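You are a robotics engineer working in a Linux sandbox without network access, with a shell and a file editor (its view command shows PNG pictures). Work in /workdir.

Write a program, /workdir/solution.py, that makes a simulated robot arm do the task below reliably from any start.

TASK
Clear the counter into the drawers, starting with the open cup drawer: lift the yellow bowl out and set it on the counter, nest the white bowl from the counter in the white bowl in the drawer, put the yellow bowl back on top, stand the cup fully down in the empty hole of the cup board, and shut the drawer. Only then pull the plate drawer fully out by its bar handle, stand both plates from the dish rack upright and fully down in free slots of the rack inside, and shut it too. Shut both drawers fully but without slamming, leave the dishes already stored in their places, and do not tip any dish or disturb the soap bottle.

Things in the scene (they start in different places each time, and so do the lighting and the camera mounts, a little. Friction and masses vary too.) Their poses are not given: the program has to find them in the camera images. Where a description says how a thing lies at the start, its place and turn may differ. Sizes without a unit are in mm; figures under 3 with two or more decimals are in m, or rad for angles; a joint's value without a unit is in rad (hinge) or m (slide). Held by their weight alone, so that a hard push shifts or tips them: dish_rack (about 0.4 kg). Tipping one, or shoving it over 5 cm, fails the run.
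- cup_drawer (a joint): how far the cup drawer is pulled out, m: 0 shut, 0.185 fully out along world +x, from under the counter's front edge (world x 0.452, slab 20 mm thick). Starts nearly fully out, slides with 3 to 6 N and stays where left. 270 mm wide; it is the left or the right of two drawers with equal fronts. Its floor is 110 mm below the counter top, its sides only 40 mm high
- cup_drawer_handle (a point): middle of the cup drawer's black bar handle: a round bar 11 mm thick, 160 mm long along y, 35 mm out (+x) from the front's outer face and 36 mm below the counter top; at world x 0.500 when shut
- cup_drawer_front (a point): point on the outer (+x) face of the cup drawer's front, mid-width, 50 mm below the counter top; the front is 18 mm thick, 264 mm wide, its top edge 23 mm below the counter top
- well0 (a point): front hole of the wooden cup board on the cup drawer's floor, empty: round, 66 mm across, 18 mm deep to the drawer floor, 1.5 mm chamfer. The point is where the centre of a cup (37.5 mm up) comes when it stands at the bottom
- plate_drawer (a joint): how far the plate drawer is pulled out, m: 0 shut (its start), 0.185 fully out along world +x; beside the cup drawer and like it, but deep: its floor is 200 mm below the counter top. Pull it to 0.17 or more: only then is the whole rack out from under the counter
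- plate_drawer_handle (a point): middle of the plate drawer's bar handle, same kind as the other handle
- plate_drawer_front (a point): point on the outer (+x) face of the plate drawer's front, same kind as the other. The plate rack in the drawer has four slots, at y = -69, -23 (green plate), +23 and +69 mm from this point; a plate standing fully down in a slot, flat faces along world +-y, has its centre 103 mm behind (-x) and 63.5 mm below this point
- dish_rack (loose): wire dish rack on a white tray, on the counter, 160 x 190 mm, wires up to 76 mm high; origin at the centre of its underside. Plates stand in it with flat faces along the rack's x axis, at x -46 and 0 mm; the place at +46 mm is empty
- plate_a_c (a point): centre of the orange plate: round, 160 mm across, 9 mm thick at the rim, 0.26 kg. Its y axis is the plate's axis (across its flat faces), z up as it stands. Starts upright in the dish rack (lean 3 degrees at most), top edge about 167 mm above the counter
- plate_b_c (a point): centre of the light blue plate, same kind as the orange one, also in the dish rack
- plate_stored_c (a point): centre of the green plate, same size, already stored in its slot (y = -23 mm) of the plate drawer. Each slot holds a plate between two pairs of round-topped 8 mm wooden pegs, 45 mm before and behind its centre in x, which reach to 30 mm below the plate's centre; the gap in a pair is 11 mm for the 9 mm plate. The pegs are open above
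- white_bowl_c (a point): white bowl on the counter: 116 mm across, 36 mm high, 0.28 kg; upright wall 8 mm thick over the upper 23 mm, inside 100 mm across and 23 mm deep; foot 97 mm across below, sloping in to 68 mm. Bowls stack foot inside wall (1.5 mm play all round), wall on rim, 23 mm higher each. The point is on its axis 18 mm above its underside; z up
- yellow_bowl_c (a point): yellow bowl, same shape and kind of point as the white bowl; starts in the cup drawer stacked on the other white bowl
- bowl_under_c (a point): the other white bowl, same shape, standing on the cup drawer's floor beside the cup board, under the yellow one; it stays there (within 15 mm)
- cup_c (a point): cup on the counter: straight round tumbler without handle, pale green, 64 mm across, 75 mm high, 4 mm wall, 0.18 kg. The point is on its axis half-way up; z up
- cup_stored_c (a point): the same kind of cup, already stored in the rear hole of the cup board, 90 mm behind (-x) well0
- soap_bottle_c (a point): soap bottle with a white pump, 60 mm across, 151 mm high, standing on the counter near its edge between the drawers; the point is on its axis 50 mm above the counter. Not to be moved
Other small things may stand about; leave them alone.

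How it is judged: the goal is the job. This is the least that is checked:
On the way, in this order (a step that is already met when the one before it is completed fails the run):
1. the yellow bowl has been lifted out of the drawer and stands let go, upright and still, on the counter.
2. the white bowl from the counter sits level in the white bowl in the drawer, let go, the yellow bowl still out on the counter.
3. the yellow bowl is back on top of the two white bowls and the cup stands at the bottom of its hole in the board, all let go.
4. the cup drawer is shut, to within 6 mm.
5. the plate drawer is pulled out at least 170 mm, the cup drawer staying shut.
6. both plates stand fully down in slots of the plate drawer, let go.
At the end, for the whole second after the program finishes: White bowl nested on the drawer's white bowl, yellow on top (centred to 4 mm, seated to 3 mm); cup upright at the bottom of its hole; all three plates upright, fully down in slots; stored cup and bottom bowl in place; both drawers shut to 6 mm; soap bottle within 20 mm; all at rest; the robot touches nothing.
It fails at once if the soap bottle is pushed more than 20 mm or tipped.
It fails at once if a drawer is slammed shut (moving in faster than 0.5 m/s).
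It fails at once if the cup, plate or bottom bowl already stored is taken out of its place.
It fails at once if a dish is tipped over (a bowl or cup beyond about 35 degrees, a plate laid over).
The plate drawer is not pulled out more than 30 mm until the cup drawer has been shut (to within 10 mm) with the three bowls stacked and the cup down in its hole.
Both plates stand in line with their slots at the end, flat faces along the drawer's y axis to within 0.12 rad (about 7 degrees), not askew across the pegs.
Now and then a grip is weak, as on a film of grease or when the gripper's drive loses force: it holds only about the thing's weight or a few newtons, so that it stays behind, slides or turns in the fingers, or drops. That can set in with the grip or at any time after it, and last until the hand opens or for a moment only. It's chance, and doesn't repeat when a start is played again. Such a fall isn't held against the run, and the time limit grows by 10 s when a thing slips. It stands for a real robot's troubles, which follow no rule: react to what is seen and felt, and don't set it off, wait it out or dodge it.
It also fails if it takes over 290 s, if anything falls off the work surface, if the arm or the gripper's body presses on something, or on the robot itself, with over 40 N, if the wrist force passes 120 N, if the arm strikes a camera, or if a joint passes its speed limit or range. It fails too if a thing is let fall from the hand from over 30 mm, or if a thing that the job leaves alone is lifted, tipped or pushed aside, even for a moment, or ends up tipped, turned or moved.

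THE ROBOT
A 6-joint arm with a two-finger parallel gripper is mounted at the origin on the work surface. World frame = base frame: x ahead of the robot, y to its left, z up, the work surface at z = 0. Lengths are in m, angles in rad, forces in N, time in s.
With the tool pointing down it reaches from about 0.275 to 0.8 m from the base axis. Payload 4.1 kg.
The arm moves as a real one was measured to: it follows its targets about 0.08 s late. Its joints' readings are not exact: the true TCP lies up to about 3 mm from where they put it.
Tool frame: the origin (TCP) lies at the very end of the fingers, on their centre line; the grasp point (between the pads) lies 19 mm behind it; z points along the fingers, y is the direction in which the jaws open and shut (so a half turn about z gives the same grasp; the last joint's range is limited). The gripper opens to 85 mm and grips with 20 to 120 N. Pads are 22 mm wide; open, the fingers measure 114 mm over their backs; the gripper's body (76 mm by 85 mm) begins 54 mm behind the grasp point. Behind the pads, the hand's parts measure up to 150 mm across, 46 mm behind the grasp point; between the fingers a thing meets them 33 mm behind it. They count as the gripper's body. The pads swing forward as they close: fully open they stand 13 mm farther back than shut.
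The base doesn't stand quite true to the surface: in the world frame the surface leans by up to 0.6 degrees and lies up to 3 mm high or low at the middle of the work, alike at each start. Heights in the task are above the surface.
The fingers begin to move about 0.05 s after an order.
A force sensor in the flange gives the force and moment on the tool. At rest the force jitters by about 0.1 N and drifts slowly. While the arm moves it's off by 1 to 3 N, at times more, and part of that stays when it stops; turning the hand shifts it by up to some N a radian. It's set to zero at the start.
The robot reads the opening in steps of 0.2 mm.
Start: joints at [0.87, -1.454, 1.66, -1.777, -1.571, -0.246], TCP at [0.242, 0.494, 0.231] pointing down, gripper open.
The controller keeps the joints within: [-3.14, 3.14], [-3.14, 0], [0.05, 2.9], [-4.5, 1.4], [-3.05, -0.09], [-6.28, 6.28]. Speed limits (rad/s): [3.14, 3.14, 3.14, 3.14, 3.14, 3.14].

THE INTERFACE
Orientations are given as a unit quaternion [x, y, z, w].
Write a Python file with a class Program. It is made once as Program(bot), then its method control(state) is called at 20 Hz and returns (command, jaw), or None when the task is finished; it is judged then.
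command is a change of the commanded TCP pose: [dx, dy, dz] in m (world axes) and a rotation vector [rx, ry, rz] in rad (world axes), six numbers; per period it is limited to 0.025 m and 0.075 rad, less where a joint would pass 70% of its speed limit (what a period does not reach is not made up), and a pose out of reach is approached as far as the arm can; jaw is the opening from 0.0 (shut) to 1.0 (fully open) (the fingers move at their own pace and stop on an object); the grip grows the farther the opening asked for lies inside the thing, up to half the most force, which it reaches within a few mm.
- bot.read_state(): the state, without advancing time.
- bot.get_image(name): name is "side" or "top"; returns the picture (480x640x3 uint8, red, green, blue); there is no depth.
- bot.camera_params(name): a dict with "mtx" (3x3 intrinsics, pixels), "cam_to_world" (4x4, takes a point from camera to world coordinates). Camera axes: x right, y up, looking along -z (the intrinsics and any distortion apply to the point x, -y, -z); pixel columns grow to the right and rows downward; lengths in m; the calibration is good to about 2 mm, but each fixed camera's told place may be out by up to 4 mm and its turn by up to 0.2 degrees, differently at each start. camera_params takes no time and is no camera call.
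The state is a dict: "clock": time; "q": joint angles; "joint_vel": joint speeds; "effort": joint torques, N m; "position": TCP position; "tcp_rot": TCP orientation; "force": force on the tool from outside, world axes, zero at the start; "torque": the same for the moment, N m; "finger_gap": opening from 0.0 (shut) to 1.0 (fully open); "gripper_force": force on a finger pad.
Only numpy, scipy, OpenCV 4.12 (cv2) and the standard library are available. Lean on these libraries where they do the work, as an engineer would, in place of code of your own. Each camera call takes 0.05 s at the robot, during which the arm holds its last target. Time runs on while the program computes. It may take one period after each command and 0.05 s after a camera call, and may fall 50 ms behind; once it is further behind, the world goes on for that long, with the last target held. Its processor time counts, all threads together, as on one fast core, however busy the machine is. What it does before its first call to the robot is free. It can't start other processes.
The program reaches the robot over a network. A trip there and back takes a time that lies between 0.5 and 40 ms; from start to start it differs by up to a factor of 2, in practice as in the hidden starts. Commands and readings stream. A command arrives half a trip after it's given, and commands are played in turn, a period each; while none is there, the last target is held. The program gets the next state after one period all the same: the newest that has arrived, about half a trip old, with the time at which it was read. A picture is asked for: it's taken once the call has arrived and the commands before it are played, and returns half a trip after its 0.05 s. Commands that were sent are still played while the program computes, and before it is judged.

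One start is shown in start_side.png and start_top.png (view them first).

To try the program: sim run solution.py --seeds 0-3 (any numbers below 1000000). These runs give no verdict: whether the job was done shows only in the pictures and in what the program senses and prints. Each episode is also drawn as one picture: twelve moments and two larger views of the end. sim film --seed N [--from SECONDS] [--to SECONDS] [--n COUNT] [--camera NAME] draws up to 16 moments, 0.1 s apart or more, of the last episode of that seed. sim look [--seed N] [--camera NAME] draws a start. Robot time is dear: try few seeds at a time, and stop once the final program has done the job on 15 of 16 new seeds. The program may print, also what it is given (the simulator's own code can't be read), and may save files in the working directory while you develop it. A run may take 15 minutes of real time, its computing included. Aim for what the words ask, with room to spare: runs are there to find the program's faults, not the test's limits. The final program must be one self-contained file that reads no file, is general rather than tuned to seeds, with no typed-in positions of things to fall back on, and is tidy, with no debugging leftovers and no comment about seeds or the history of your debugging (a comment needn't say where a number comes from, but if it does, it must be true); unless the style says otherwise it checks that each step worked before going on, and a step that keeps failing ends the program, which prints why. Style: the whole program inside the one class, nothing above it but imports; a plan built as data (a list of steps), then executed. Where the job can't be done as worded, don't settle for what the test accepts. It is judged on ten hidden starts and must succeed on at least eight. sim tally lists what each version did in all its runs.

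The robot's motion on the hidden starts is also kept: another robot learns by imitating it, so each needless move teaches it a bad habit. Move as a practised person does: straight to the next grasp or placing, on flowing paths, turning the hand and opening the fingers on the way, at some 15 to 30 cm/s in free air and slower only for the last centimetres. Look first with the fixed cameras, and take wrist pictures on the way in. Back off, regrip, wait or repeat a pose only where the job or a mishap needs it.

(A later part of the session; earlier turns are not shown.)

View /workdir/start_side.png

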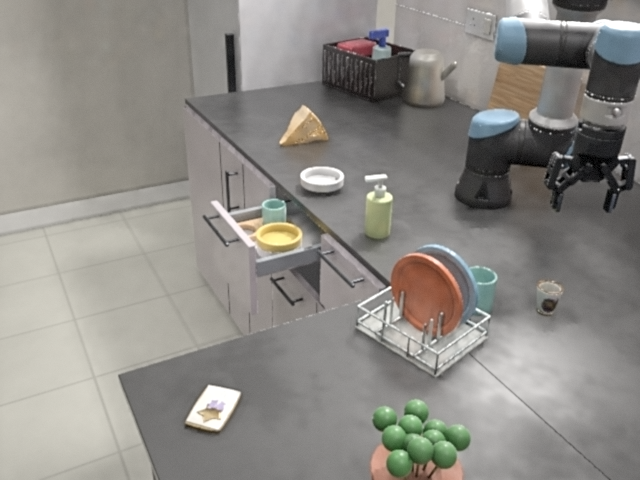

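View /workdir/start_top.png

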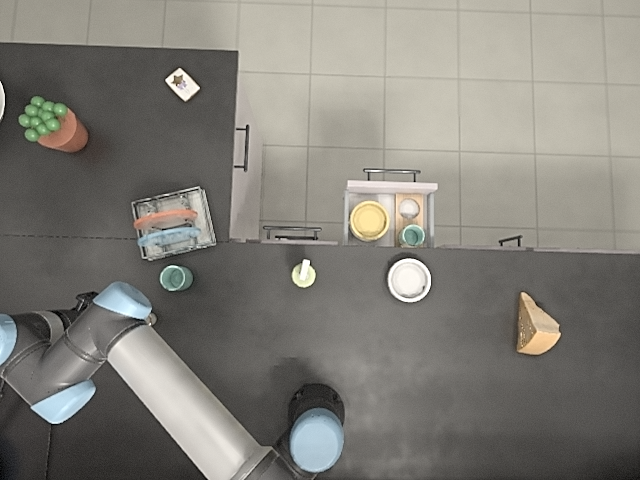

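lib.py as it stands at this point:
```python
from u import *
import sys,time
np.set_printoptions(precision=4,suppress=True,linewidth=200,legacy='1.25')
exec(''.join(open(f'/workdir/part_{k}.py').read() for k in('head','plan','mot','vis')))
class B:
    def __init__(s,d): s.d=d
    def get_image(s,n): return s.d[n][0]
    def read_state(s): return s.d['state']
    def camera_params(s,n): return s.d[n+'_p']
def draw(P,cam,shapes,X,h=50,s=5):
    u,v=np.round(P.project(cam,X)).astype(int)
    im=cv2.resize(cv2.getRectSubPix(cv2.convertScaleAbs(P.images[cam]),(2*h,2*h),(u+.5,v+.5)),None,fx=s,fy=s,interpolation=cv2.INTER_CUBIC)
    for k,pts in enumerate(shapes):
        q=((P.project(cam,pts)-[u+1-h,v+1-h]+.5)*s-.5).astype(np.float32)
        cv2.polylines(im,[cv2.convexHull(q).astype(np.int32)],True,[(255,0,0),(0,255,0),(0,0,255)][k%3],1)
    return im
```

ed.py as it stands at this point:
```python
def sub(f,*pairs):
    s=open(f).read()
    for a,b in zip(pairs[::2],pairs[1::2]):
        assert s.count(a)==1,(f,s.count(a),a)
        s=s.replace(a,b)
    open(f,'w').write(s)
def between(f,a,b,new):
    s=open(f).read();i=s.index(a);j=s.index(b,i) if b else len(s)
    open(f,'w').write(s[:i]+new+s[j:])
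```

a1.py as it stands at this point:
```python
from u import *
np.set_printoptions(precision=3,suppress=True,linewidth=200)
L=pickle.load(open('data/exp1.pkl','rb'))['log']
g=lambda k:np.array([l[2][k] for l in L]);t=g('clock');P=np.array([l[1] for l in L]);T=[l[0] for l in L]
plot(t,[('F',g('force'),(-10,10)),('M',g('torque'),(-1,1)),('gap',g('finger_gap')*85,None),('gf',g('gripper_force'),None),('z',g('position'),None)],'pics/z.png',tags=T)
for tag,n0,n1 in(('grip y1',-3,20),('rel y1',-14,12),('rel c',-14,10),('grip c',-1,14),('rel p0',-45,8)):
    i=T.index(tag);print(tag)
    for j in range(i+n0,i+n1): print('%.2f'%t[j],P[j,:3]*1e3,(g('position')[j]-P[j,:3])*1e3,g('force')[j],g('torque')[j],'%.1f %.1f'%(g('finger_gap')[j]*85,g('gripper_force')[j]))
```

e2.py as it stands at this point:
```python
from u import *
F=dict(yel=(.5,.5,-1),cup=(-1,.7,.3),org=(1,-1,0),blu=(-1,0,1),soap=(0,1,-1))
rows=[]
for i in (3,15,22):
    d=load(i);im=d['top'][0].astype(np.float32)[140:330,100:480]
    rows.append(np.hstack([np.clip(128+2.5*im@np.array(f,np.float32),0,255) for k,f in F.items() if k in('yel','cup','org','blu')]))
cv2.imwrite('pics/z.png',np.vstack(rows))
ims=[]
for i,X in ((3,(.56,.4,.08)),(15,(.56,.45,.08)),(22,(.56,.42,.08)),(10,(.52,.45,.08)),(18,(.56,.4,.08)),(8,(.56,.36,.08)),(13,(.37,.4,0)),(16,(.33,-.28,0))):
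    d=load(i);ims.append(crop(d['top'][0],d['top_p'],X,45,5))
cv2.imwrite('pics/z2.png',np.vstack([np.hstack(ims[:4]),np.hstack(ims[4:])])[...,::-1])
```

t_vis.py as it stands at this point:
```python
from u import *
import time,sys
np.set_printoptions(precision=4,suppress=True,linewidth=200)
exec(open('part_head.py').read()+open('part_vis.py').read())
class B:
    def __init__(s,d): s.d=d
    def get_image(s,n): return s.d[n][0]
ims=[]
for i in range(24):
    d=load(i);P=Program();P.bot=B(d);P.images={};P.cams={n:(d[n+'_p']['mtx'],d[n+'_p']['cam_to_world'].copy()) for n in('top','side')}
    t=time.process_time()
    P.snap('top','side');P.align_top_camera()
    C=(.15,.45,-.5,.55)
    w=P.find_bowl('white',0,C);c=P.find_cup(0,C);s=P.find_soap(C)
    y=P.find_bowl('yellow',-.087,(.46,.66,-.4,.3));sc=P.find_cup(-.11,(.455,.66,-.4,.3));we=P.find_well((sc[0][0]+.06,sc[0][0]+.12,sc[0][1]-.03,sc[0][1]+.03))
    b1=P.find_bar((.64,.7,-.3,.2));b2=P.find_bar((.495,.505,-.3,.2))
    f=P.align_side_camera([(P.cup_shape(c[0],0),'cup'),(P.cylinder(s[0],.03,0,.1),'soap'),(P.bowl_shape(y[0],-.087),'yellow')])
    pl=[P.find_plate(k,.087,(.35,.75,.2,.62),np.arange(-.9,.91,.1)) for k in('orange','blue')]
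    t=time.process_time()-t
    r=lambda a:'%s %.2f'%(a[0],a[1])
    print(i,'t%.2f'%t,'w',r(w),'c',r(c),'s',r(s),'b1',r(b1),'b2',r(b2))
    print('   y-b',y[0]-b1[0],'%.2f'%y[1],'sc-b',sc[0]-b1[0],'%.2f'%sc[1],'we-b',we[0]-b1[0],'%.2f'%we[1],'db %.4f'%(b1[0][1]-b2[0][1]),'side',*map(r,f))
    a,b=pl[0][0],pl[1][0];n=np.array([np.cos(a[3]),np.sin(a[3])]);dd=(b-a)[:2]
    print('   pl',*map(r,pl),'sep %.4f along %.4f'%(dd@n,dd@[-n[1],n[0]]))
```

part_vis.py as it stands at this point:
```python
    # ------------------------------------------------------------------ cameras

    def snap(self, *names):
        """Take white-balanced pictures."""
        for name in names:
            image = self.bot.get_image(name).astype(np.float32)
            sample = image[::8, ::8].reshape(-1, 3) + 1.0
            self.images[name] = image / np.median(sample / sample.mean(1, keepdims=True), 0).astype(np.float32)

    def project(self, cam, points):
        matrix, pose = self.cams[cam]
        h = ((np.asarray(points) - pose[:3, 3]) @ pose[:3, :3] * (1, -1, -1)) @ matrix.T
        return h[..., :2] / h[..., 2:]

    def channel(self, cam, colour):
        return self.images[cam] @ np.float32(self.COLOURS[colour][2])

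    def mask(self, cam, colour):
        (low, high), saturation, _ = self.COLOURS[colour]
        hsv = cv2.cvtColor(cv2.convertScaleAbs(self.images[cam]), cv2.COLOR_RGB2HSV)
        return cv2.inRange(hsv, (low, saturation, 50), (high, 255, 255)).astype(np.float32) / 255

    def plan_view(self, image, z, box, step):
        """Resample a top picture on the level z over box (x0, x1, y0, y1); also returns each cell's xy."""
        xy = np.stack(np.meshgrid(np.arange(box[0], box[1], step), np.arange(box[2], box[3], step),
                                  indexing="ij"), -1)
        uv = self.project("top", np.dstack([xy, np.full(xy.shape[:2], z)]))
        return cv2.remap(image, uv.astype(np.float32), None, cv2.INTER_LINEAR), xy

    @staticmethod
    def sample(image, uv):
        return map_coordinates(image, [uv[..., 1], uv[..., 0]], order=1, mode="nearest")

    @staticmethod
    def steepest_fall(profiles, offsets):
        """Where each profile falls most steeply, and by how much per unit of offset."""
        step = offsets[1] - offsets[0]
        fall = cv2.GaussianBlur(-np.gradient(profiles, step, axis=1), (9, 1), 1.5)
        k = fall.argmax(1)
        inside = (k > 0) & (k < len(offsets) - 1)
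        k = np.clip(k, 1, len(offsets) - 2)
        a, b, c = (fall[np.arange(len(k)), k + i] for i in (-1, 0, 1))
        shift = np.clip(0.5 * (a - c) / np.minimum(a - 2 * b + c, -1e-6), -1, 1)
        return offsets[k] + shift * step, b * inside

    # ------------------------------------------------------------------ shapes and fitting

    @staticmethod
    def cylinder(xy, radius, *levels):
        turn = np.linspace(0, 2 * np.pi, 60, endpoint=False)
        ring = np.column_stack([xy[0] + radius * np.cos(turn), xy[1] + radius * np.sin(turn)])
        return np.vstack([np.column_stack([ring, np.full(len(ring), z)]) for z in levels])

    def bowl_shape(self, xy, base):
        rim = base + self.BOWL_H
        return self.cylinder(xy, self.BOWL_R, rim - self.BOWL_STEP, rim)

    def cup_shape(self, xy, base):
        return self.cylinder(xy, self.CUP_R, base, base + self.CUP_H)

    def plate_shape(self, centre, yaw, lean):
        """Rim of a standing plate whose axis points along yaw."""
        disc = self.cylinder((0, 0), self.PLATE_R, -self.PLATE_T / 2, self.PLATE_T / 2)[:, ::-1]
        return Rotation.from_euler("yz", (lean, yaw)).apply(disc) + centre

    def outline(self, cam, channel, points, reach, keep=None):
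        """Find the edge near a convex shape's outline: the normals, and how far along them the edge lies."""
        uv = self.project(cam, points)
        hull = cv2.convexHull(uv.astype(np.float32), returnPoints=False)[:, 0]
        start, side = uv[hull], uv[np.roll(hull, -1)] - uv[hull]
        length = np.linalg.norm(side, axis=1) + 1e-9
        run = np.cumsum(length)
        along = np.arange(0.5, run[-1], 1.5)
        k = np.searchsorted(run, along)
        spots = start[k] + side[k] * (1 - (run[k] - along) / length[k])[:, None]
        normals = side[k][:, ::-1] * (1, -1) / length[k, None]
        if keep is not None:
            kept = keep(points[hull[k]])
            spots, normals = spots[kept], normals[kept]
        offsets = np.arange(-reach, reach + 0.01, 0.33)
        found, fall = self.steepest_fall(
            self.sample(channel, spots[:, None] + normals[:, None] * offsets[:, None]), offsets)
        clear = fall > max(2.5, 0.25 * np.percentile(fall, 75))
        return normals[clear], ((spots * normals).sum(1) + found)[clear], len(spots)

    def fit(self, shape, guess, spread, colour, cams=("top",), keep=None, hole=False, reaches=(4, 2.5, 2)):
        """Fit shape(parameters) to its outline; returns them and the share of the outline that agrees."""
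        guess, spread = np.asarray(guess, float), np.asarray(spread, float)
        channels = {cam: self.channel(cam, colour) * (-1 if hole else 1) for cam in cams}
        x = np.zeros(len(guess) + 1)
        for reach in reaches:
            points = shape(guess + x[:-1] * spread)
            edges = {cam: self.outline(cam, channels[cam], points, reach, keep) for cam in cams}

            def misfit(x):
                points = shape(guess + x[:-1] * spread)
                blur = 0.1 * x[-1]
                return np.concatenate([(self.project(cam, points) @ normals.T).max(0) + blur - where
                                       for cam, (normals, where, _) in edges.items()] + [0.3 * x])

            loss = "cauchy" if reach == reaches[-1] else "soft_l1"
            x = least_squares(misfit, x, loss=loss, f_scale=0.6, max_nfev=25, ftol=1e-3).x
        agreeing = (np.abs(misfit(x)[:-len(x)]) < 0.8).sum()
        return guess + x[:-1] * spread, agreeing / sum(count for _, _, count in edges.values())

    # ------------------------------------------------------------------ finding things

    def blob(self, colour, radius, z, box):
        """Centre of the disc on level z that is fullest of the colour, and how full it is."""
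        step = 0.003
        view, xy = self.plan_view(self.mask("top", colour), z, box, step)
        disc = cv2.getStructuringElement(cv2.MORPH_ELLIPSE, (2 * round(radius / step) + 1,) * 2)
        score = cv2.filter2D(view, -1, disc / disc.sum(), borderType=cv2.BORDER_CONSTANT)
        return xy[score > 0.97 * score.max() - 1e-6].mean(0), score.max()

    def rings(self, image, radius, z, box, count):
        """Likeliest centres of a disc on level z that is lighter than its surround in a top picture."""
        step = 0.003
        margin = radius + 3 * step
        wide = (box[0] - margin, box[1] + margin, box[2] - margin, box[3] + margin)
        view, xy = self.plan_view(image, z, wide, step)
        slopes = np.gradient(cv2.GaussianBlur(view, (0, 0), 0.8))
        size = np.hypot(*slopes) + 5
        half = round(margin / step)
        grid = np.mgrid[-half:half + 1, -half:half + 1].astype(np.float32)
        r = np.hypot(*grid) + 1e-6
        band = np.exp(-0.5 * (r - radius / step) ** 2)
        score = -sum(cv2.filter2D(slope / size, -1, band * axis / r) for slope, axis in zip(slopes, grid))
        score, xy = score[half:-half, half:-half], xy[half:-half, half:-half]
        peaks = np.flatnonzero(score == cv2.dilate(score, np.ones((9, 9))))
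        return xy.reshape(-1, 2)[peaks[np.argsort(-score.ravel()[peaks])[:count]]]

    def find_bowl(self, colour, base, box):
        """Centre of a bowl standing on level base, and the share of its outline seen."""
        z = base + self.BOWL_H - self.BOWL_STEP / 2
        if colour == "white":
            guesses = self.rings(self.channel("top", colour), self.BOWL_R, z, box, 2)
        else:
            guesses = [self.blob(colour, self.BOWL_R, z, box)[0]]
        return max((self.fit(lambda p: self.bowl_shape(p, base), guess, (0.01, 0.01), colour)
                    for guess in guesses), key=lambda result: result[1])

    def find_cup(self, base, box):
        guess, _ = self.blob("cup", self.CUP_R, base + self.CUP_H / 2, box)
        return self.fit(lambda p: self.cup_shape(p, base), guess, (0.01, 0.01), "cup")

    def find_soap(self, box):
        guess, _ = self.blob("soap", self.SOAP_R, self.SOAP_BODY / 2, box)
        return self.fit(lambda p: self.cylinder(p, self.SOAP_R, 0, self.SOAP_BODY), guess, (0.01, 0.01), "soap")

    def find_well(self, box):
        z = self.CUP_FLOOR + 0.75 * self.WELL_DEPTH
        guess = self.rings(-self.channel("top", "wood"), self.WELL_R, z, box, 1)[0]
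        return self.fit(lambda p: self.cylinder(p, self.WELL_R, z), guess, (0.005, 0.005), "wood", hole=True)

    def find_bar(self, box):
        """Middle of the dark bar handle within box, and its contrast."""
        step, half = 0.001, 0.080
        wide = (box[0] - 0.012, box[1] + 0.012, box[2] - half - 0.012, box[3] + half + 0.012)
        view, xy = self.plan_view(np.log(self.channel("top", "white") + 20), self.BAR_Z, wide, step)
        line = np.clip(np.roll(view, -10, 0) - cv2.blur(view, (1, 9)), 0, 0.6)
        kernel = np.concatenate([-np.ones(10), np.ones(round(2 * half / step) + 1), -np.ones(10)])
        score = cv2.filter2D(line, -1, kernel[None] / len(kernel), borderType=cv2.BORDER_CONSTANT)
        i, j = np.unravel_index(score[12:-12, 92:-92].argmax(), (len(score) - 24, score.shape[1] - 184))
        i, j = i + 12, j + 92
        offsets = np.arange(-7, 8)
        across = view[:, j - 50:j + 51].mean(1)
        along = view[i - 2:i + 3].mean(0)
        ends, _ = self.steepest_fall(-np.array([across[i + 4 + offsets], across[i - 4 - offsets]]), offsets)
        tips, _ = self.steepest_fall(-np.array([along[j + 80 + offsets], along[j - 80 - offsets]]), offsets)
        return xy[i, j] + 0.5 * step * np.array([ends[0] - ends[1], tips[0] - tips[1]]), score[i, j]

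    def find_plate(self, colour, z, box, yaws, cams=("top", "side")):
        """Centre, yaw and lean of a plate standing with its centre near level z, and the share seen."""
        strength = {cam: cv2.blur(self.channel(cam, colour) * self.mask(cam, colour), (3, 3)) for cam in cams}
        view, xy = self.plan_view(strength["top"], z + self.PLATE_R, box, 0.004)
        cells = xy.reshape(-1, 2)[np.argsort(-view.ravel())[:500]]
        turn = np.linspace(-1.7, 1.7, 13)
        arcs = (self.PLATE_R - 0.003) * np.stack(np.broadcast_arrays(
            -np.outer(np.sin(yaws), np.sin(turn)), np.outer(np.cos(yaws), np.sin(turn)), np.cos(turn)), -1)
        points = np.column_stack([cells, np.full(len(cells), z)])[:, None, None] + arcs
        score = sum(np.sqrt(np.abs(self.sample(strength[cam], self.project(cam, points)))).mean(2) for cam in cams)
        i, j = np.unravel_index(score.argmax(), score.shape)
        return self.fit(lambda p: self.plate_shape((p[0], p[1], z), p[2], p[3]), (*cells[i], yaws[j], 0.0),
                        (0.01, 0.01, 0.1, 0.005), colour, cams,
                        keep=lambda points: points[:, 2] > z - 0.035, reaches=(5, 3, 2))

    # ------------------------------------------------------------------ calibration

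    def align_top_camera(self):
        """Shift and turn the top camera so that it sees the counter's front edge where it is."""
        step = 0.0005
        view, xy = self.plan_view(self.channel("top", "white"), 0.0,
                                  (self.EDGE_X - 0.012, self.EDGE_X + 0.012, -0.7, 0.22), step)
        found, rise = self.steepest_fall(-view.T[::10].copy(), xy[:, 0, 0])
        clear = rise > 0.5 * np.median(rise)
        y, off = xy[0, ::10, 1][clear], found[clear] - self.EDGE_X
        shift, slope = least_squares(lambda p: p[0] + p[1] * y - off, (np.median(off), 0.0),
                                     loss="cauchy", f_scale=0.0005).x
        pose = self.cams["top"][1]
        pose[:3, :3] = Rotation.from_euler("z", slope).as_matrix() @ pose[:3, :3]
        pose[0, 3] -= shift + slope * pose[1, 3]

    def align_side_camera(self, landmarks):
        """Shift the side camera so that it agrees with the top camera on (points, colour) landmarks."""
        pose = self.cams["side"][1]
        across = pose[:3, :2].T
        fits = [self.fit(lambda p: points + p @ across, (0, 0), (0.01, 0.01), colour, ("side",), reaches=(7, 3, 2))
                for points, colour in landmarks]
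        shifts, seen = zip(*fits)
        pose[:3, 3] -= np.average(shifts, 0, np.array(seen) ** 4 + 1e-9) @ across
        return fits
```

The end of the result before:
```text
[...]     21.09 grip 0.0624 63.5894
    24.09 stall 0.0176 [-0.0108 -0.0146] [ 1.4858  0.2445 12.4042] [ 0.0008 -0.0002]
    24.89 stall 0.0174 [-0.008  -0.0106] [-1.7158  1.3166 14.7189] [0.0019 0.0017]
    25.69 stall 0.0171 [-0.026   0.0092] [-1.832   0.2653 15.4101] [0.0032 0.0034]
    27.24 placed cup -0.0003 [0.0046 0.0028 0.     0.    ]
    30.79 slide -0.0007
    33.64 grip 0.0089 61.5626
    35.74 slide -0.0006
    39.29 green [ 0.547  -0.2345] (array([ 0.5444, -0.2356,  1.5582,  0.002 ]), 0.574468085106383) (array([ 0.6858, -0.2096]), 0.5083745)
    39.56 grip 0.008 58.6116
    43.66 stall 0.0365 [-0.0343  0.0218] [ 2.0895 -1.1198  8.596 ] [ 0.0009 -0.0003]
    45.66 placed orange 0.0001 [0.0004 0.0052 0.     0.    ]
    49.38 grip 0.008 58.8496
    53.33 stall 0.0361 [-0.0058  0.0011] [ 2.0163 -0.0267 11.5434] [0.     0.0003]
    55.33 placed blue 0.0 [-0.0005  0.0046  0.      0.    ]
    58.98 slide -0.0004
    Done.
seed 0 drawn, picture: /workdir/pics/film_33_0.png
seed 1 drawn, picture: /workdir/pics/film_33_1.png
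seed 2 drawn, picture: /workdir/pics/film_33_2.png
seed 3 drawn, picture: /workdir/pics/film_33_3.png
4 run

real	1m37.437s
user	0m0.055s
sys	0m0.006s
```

```bash
cd /workdir; cat >> lib.py <<'E'
def replay(seed,k):
    D=pickle.load(open(f'/workdir/data/run{seed}.pkl','rb'));t,p,im,c=D['pics'][k]
    P=Program.__new__(Program);P.images={n:v.astype(np.float32) for n,v in im.items()};P.cams={n:(v[0],v[1].copy()) for n,v in c.items()};P.pose=p
    return P
def trace(seed,t0=0,t1=999,fn='pics/z.png'):
    L=[l for l in pickle.load(open(f'/workdir/data/run{seed}.pkl','rb'))['log'] if t0<=l[2]['clock']<=t1]
    g=lambda k:np.array([l[2][k] for l in L]);t=g('clock');T=[l[0] for l in L];X=g('position')
    v=np.linalg.norm(np.gradient(X,t,axis=0),axis=1)
    plot(t,[('F',g('force'),(-15,15)),('M',g('torque'),(-1,1)),('gap',g('finger_gap')*85,None),('gf',g('gripper_force'),None),('pos',X,None),('v',v,(0,.32))],fn,H=180,tags=T)
    return L
E
cat > e6.py <<'E'
from lib import *
R=[];R2=[]
for s,y in ((1,.1448),(3,.1316),(0,-.144),(2,-.1445)):
    P=replay(s,4);c=np.array([.537,y]);a=P.fit(lambda p:P.bowl_shape(p,-.064),c,(.01,.01),'yellow');b=P.fit(lambda p:P.bowl_shape(p,-.064),c,(.01,.01),'white');w=P.find_well(P.around(c+(.043,-.126),.02));print(a,b,w)
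    sh=[P.bowl_shape(a[0],-.064),P.bowl_shape(b[0],-.064),P.cylinder(w[0],.033,-.092)]
    R.append(draw(P,'top',sh,(.55,y-.05,-.06),40,6))
    P.images['top']=np.dstack([60+2*P.channel('top','yellow')]*3);R2.append(draw(P,'top',sh,(.55,y-.05,-.06),40,6))
cv2.imwrite('pics/z2.png',np.vstack([np.hstack(R),np.hstack(R2)])[...,::-1])
trace(0,20,56)
E
python3 e6.py
```

View /workdir/pics/z2.png

View /workdir/pics/z.png

```text
(array([0.5367, 0.1456]), 0.5764705882352941) (array([0.5391, 0.1512]), 0.8352941176470589) (array([0.5789, 0.0198]), 0.7111111111111111)
(array([0.5357, 0.125 ]), 0.6235294117647059) (array([0.539 , 0.1291]), 0.9411764705882353) (array([0.5804, 0.0078]), 0.6666666666666666)
(array([ 0.5384, -0.1448]), 0.8505747126436781) (array([ 0.5378, -0.1427]), 0.632183908045977) (array([ 0.5801, -0.2702]), 0.5217391304347826)
(array([ 0.5389, -0.1436]), 0.7294117647058823) (array([ 0.5377, -0.1442]), 0.6588235294117647) (array([ 0.5804, -0.2701]), 0.5555555555555556)
```

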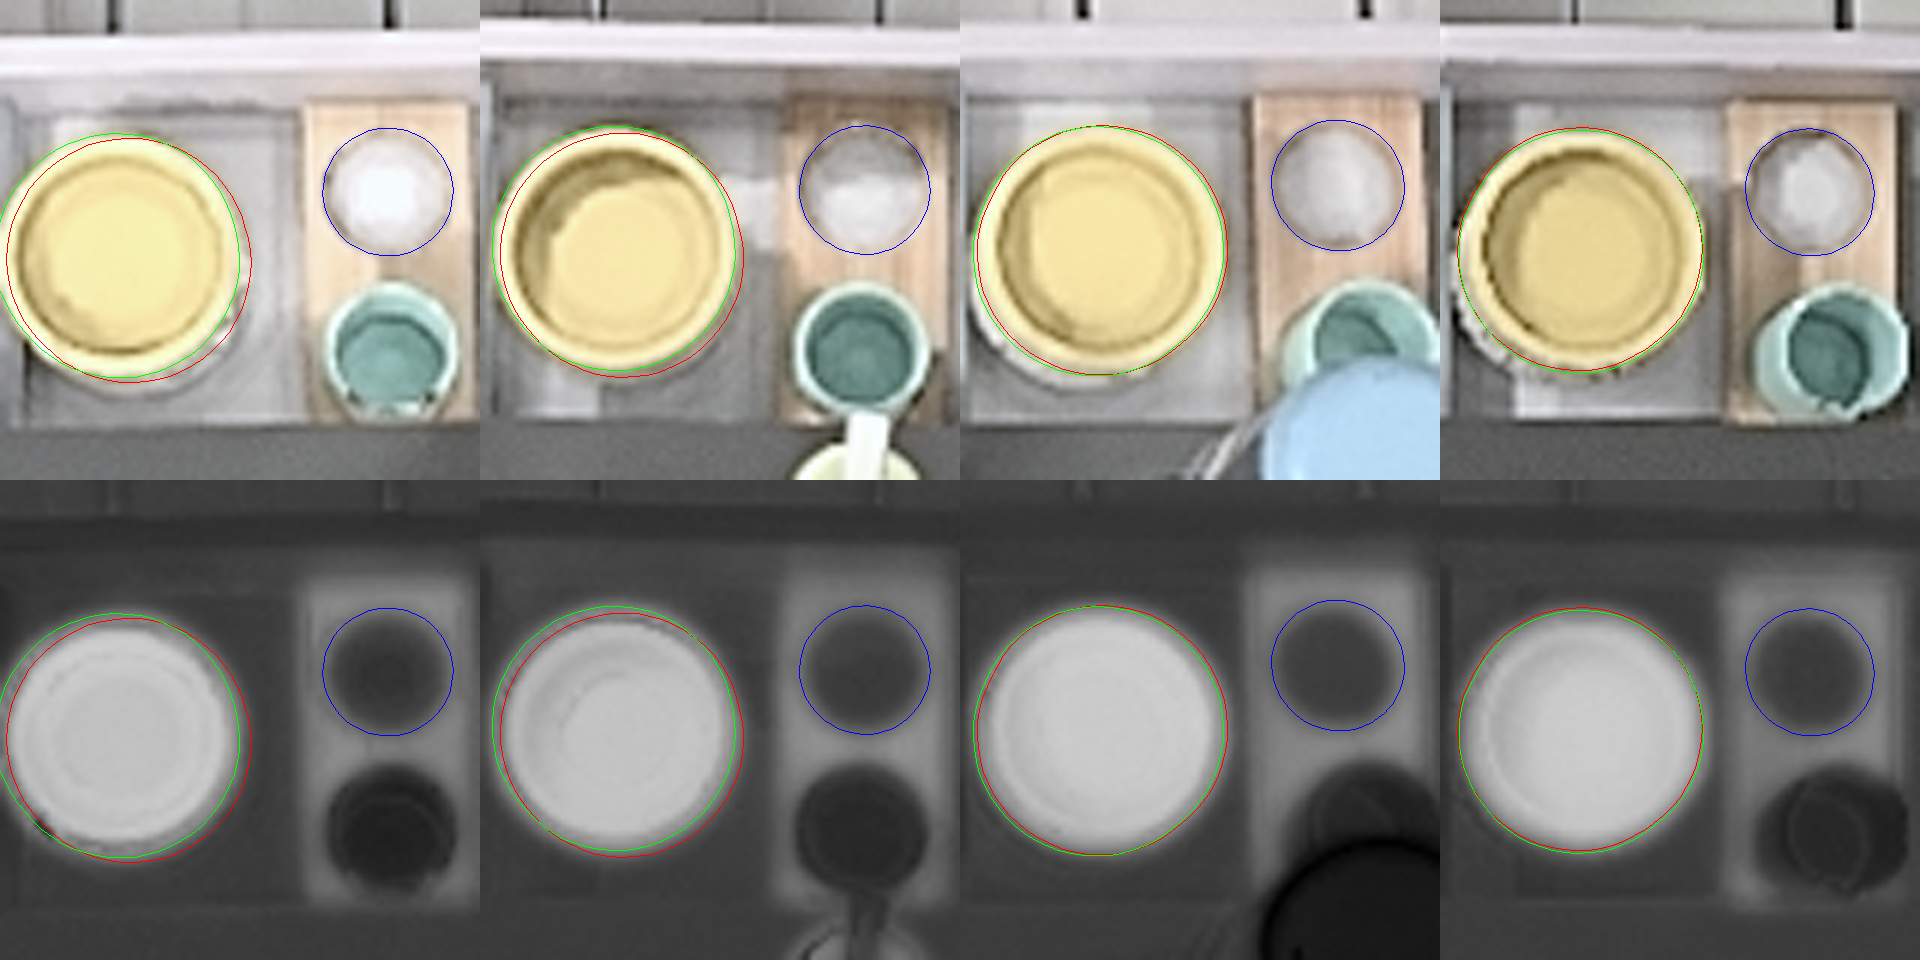

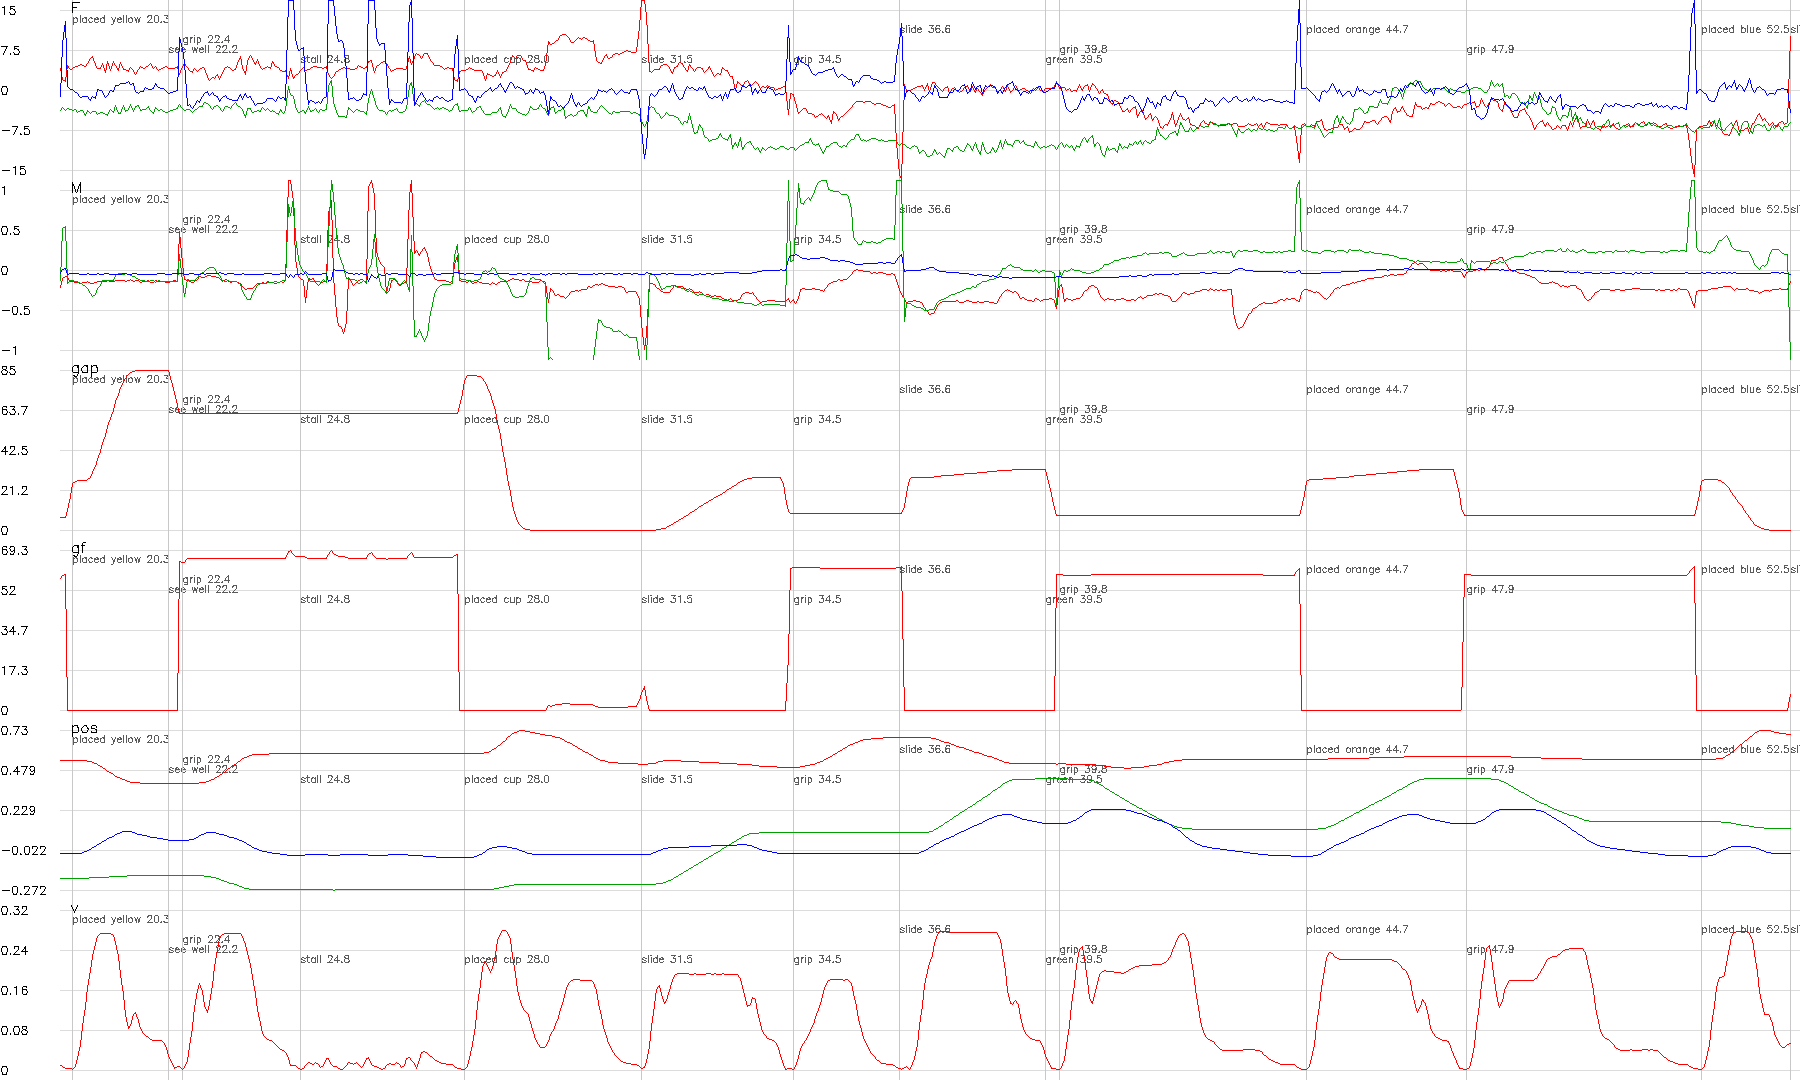

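```bash
cd /workdir; python3 - <<'E'
from ed import *
between('part_vis.py','    def rings(','    def find_soap','''    def ring_scores(self, edges, z, box, step, softness):
        """For each centre in box, how well circular edges (radius, +1 if lighter inside) on level z fit."""
        half = round(max(radius for radius, _ in edges) / step) + 3
        wide = np.add(box, half * step * np.array([-1, 1, -1, 1]))
        view, xy = self.plan_view(self.channel("top", "white"), z, wide, step)
        slopes = np.gradient(cv2.GaussianBlur(view, (0, 0), 0.8), step / 0.003)
        size = np.hypot(*slopes) + softness
        grid = np.mgrid[-half:half + 1, -half:half + 1].astype(np.float32)
        r = np.hypot(*grid) + 1e-6
        band = sum(sign * np.exp(-0.5 * (r - radius / step) ** 2) for radius, sign in edges)
        band /= np.abs(band).sum()
        score = -sum(cv2.filter2D(slope / size, -1, band * axis / r) for slope, axis in zip(slopes, grid))
        return score[half:-half, half:-half], xy[half:-half, half:-half]

    def find_rim(self, kind, xy, level, reach=0.008):
        """Centre of the light rim of a bowl or cup that stands on level near xy, and how clearly it shows."""
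        outer, inner = (self.BOWL_R, self.BOWL_R - 0.008) if kind == "bowl" else (self.CUP_R + 0.0007, self.CUP_R - 0.0047)
        score, cells = self.ring_scores(((outer, 1), (inner, -1)), level + self.GRIPS[kind]["height"],
                                        self.around(xy, reach), 0.001, 25)
        weight = np.maximum(score - 0.9 * score.max(), 0) + 1e-12
        return (cells * weight[..., None]).sum((0, 1)) / weight.sum(), score.max()

    def find_bowl(self, colour, base, box):
        """Centre of a bowl standing on level base, and how clearly its rim shows."""
        z = base + self.BOWL_H - self.BOWL_STEP / 2
        if colour == "white":
            score, xy = self.ring_scores(((self.BOWL_R, 1),), z, box, 0.003, 5)
            guess = xy.reshape(-1, 2)[score.argmax()]
        else:
            guess, _ = self.blob(colour, self.BOWL_R, z, box)
        return self.find_rim("bowl", guess, base, 0.012)

    def find_cup(self, base, box):
        guess, _ = self.blob("cup", self.CUP_R, base + self.CUP_H / 2, box)
        return self.find_rim("cup", guess, base, 0.015)

''')
E
cat > e7.py <<'E'
from lib import *
R=[]
for i in range(24):
    P=Program(B(load(i)));P.snap('top');P.align_top_camera()
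    y=P.find_bowl('yellow',-.087,P.DRAWERS);w=P.find_bowl('white',0,P.COUNTER);c=P.find_cup(0,P.COUNTER);s=P.find_cup(-.11,P.DRAWERS)
    m=(y[0][1]+s[0][1])/2;b=P.find_bar((.64,.7,m-.04,m+.04))[0]
    w2=P.fit(lambda p:P.bowl_shape(p,0),w[0],(.01,.01),'white')[0];c2=P.fit(lambda p:P.cup_shape(p,0),c[0],(.01,.01),'cup')[0]
    f=lambda v:'%6.1f %6.1f'%tuple(v*1e3)
    print(i,'%.2f %.2f %.2f %.2f'%(y[1],w[1],c[1],s[1]),'y-s',f(y[0]-s[0]),'s-b',f(s[0]-b),'w-sil',f(w[0]-w2),'c-sil',f(c[0]-c2),c[0])
    R.append(draw(P,'top',[P.cylinder(c[0],.032,.075)],(*c[0],.05),20,6))
for s,y in ((0,-.144),(1,.1448),(2,-.1445),(3,.1316)):
    print(s,[(P.find_rim('bowl',np.array([.537,y]),lv,.012)) for k,lv in((2,-.11),(3,-.087),(4,-.064)) for P in [replay(s,k)]])
cv2.imwrite('pics/z.png',np.vstack([np.hstack(R[k:k+8]) for k in(0,8,16)])[...,::-1])
R=[draw(replay(s,k),'top',[],(.57,y,-.06),52,6) for k in (5,6) for s,y in((0,.083),(2,.08),(3,-.21))]
cv2.imwrite('pics/z2.png',np.vstack([np.hstack(R[:3]),np.hstack(R[3:])])[...,::-1])
E
python3 e7.py
```

View /workdir/pics/z.png

View /workdir/pics/z2.png

```text
0 0.51 0.58 0.64 0.48 y-s   44.7  126.7 s-b -189.4  -64.0 w-sil   -0.4   -1.7 c-sil   -0.2    0.5 [ 0.3971 -0.182 ]
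1 0.50 0.63 0.62 0.41 y-s   44.5  124.7 s-b -189.7  -65.2 w-sil    0.1   -2.5 c-sil    0.2    1.0 [ 0.3858 -0.2273]
2 0.56 0.67 0.75 0.51 y-s   43.5  126.0 s-b -189.8  -65.0 w-sil   -0.2    1.1 c-sil   -0.2   -0.4 [0.394  0.3557]
3 0.61 0.67 0.74 0.52 y-s   45.4  125.1 s-b -189.3  -62.1 w-sil    0.1    1.3 c-sil    0.4   -0.8 [0.3182 0.3088]
4 0.52 0.64 0.60 0.41 y-s   45.9  125.6 s-b -189.6  -65.2 w-sil   -0.1    2.0 c-sil   -0.0   -1.1 [0.3339 0.3469]
5 0.58 0.68 0.71 0.56 y-s   42.4  126.2 s-b -189.3  -64.7 w-sil    0.0    1.2 c-sil   -0.6   -1.6 [0.3795 0.2044]
6 0.40 0.62 0.65 0.28 y-s   48.9  125.1 s-b -196.0  -65.8 w-sil   -0.0   -1.2 c-sil   -0.2    1.1 [ 0.3752 -0.3948]
7 0.62 0.66 0.68 0.57 y-s   45.2  125.7 s-b -187.1  -65.1 w-sil   -0.7   -1.7 c-sil    0.0    1.0 [ 0.349  -0.4029]
8 0.55 0.68 0.75 0.46 y-s   43.8  126.0 s-b -191.3  -66.5 w-sil   -0.0   -1.3 c-sil    0.0    0.5 [ 0.3794 -0.2491]
9 0.57 0.66 0.68 0.50 y-s   42.6  125.1 s-b -189.8  -62.5 w-sil   -0.2   -2.1 c-sil    0.0    1.1 [ 0.3549 -0.3684]
10 0.55 0.67 0.73 0.47 y-s   46.3  126.5 s-b -191.9  -59.1 w-sil   -0.0    1.4 c-sil   -0.1   -1.0 [0.3468 0.2714]
11 0.50 0.66 0.66 0.46 y-s   47.0  126.6 s-b -193.2  -65.1 w-sil   -0.5   -1.1 c-sil    0.0    0.7 [ 0.3921 -0.3741]
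12 0.51 0.66 0.74 0.66 y-s   46.4  126.8 s-b -189.1  -65.6 w-sil    0.1   -1.5 c-sil   -0.0    0.5 [ 0.3517 -0.2928]
13 0.53 0.61 0.68 0.51 y-s   46.3  126.4 s-b -190.5  -61.2 w-sil    0.0   -3.1 c-sil    0.1    0.9 [ 0.3304 -0.2794]
14 0.57 0.69 0.71 0.62 y-s   43.7  126.6 s-b -187.0  -66.7 w-sil   -0.3    1.4 c-sil    0.2   -0.8 [0.3364 0.2873]
15 0.50 0.68 0.73 0.57 y-s   44.2  127.7 s-b -186.2  -65.8 w-sil    0.0   -1.4 c-sil    0.4    1.1 [ 0.3019 -0.3538]
16 0.49 0.65 0.67 0.57 y-s   42.8  127.3 s-b -189.4  -66.3 w-sil   -0.0    1.9 c-sil    0.0   -1.1 [0.3625 0.3112]
17 0.54 0.64 0.49 0.51 y-s   45.4  124.5 s-b -189.6  -65.4 w-sil    0.1    0.8 c-sil   -0.6   -0.5 [0.3572 0.3287]
18 0.45 0.66 0.60 0.31 y-s   42.6  125.3 s-b -188.1  -65.9 w-sil    0.1    1.8 c-sil   -0.0   -0.9 [0.3814 0.2709]
19 0.45 0.68 0.67 0.53 y-s   43.9  126.7 s-b -188.8  -65.9 w-sil   -0.2    2.2 c-sil   -0.0   -1.2 [0.3828 0.3972]
20 0.57 0.67 0.74 0.49 y-s   47.0  125.9 s-b -191.5  -66.3 w-sil    0.2   -1.0 c-sil   -0.0    1.3 [ 0.3637 -0.4128]
21 0.59 0.69 0.72 0.57 y-s   46.0  126.5 s-b -189.4  -65.1 w-sil   -0.3    1.2 c-sil    0.1   -1.1 [0.3152 0.3371]
22 0.61 0.71 0.68 0.58 y-s   42.3  126.0 s-b -188.8  -64.9 w-sil   -0.6   -2.1 c-sil   -0.0    1.0 [ 0.3134 -0.3318]
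23 0.59 0.69 0.71 0.54 y-s   44.9  126.2 s-b -185.9  -68.2 w-sil    0.2    2.2 c-sil   -0.1   -1.3 [0.3899 0.2929]
0 [(array([ 0.5362, -0.1428]), 0.57728046), (array([ 0.5378, -0.1429]), 0.56050736), (array([ 0.5379, -0.1431]), 0.5158123)]
1 [(array([0.5359, 0.1482]), 0.543208), (array([0.5368, 0.15  ]), 0.4779672), (array([0.5375, 0.1503]), 0.53554195)]
2 [(array([ 0.5357, -0.1442]), 0.6309108), (array([ 0.537 , -0.1444]), 0.62500453), (array([ 0.5373, -0.1445]), 0.565117)]
3 [(array([0.5365, 0.1292]), 0.620379), (array([0.5367, 0.1279]), 0.60823905), (array([0.5371, 0.1282]), 0.5948508)]
```

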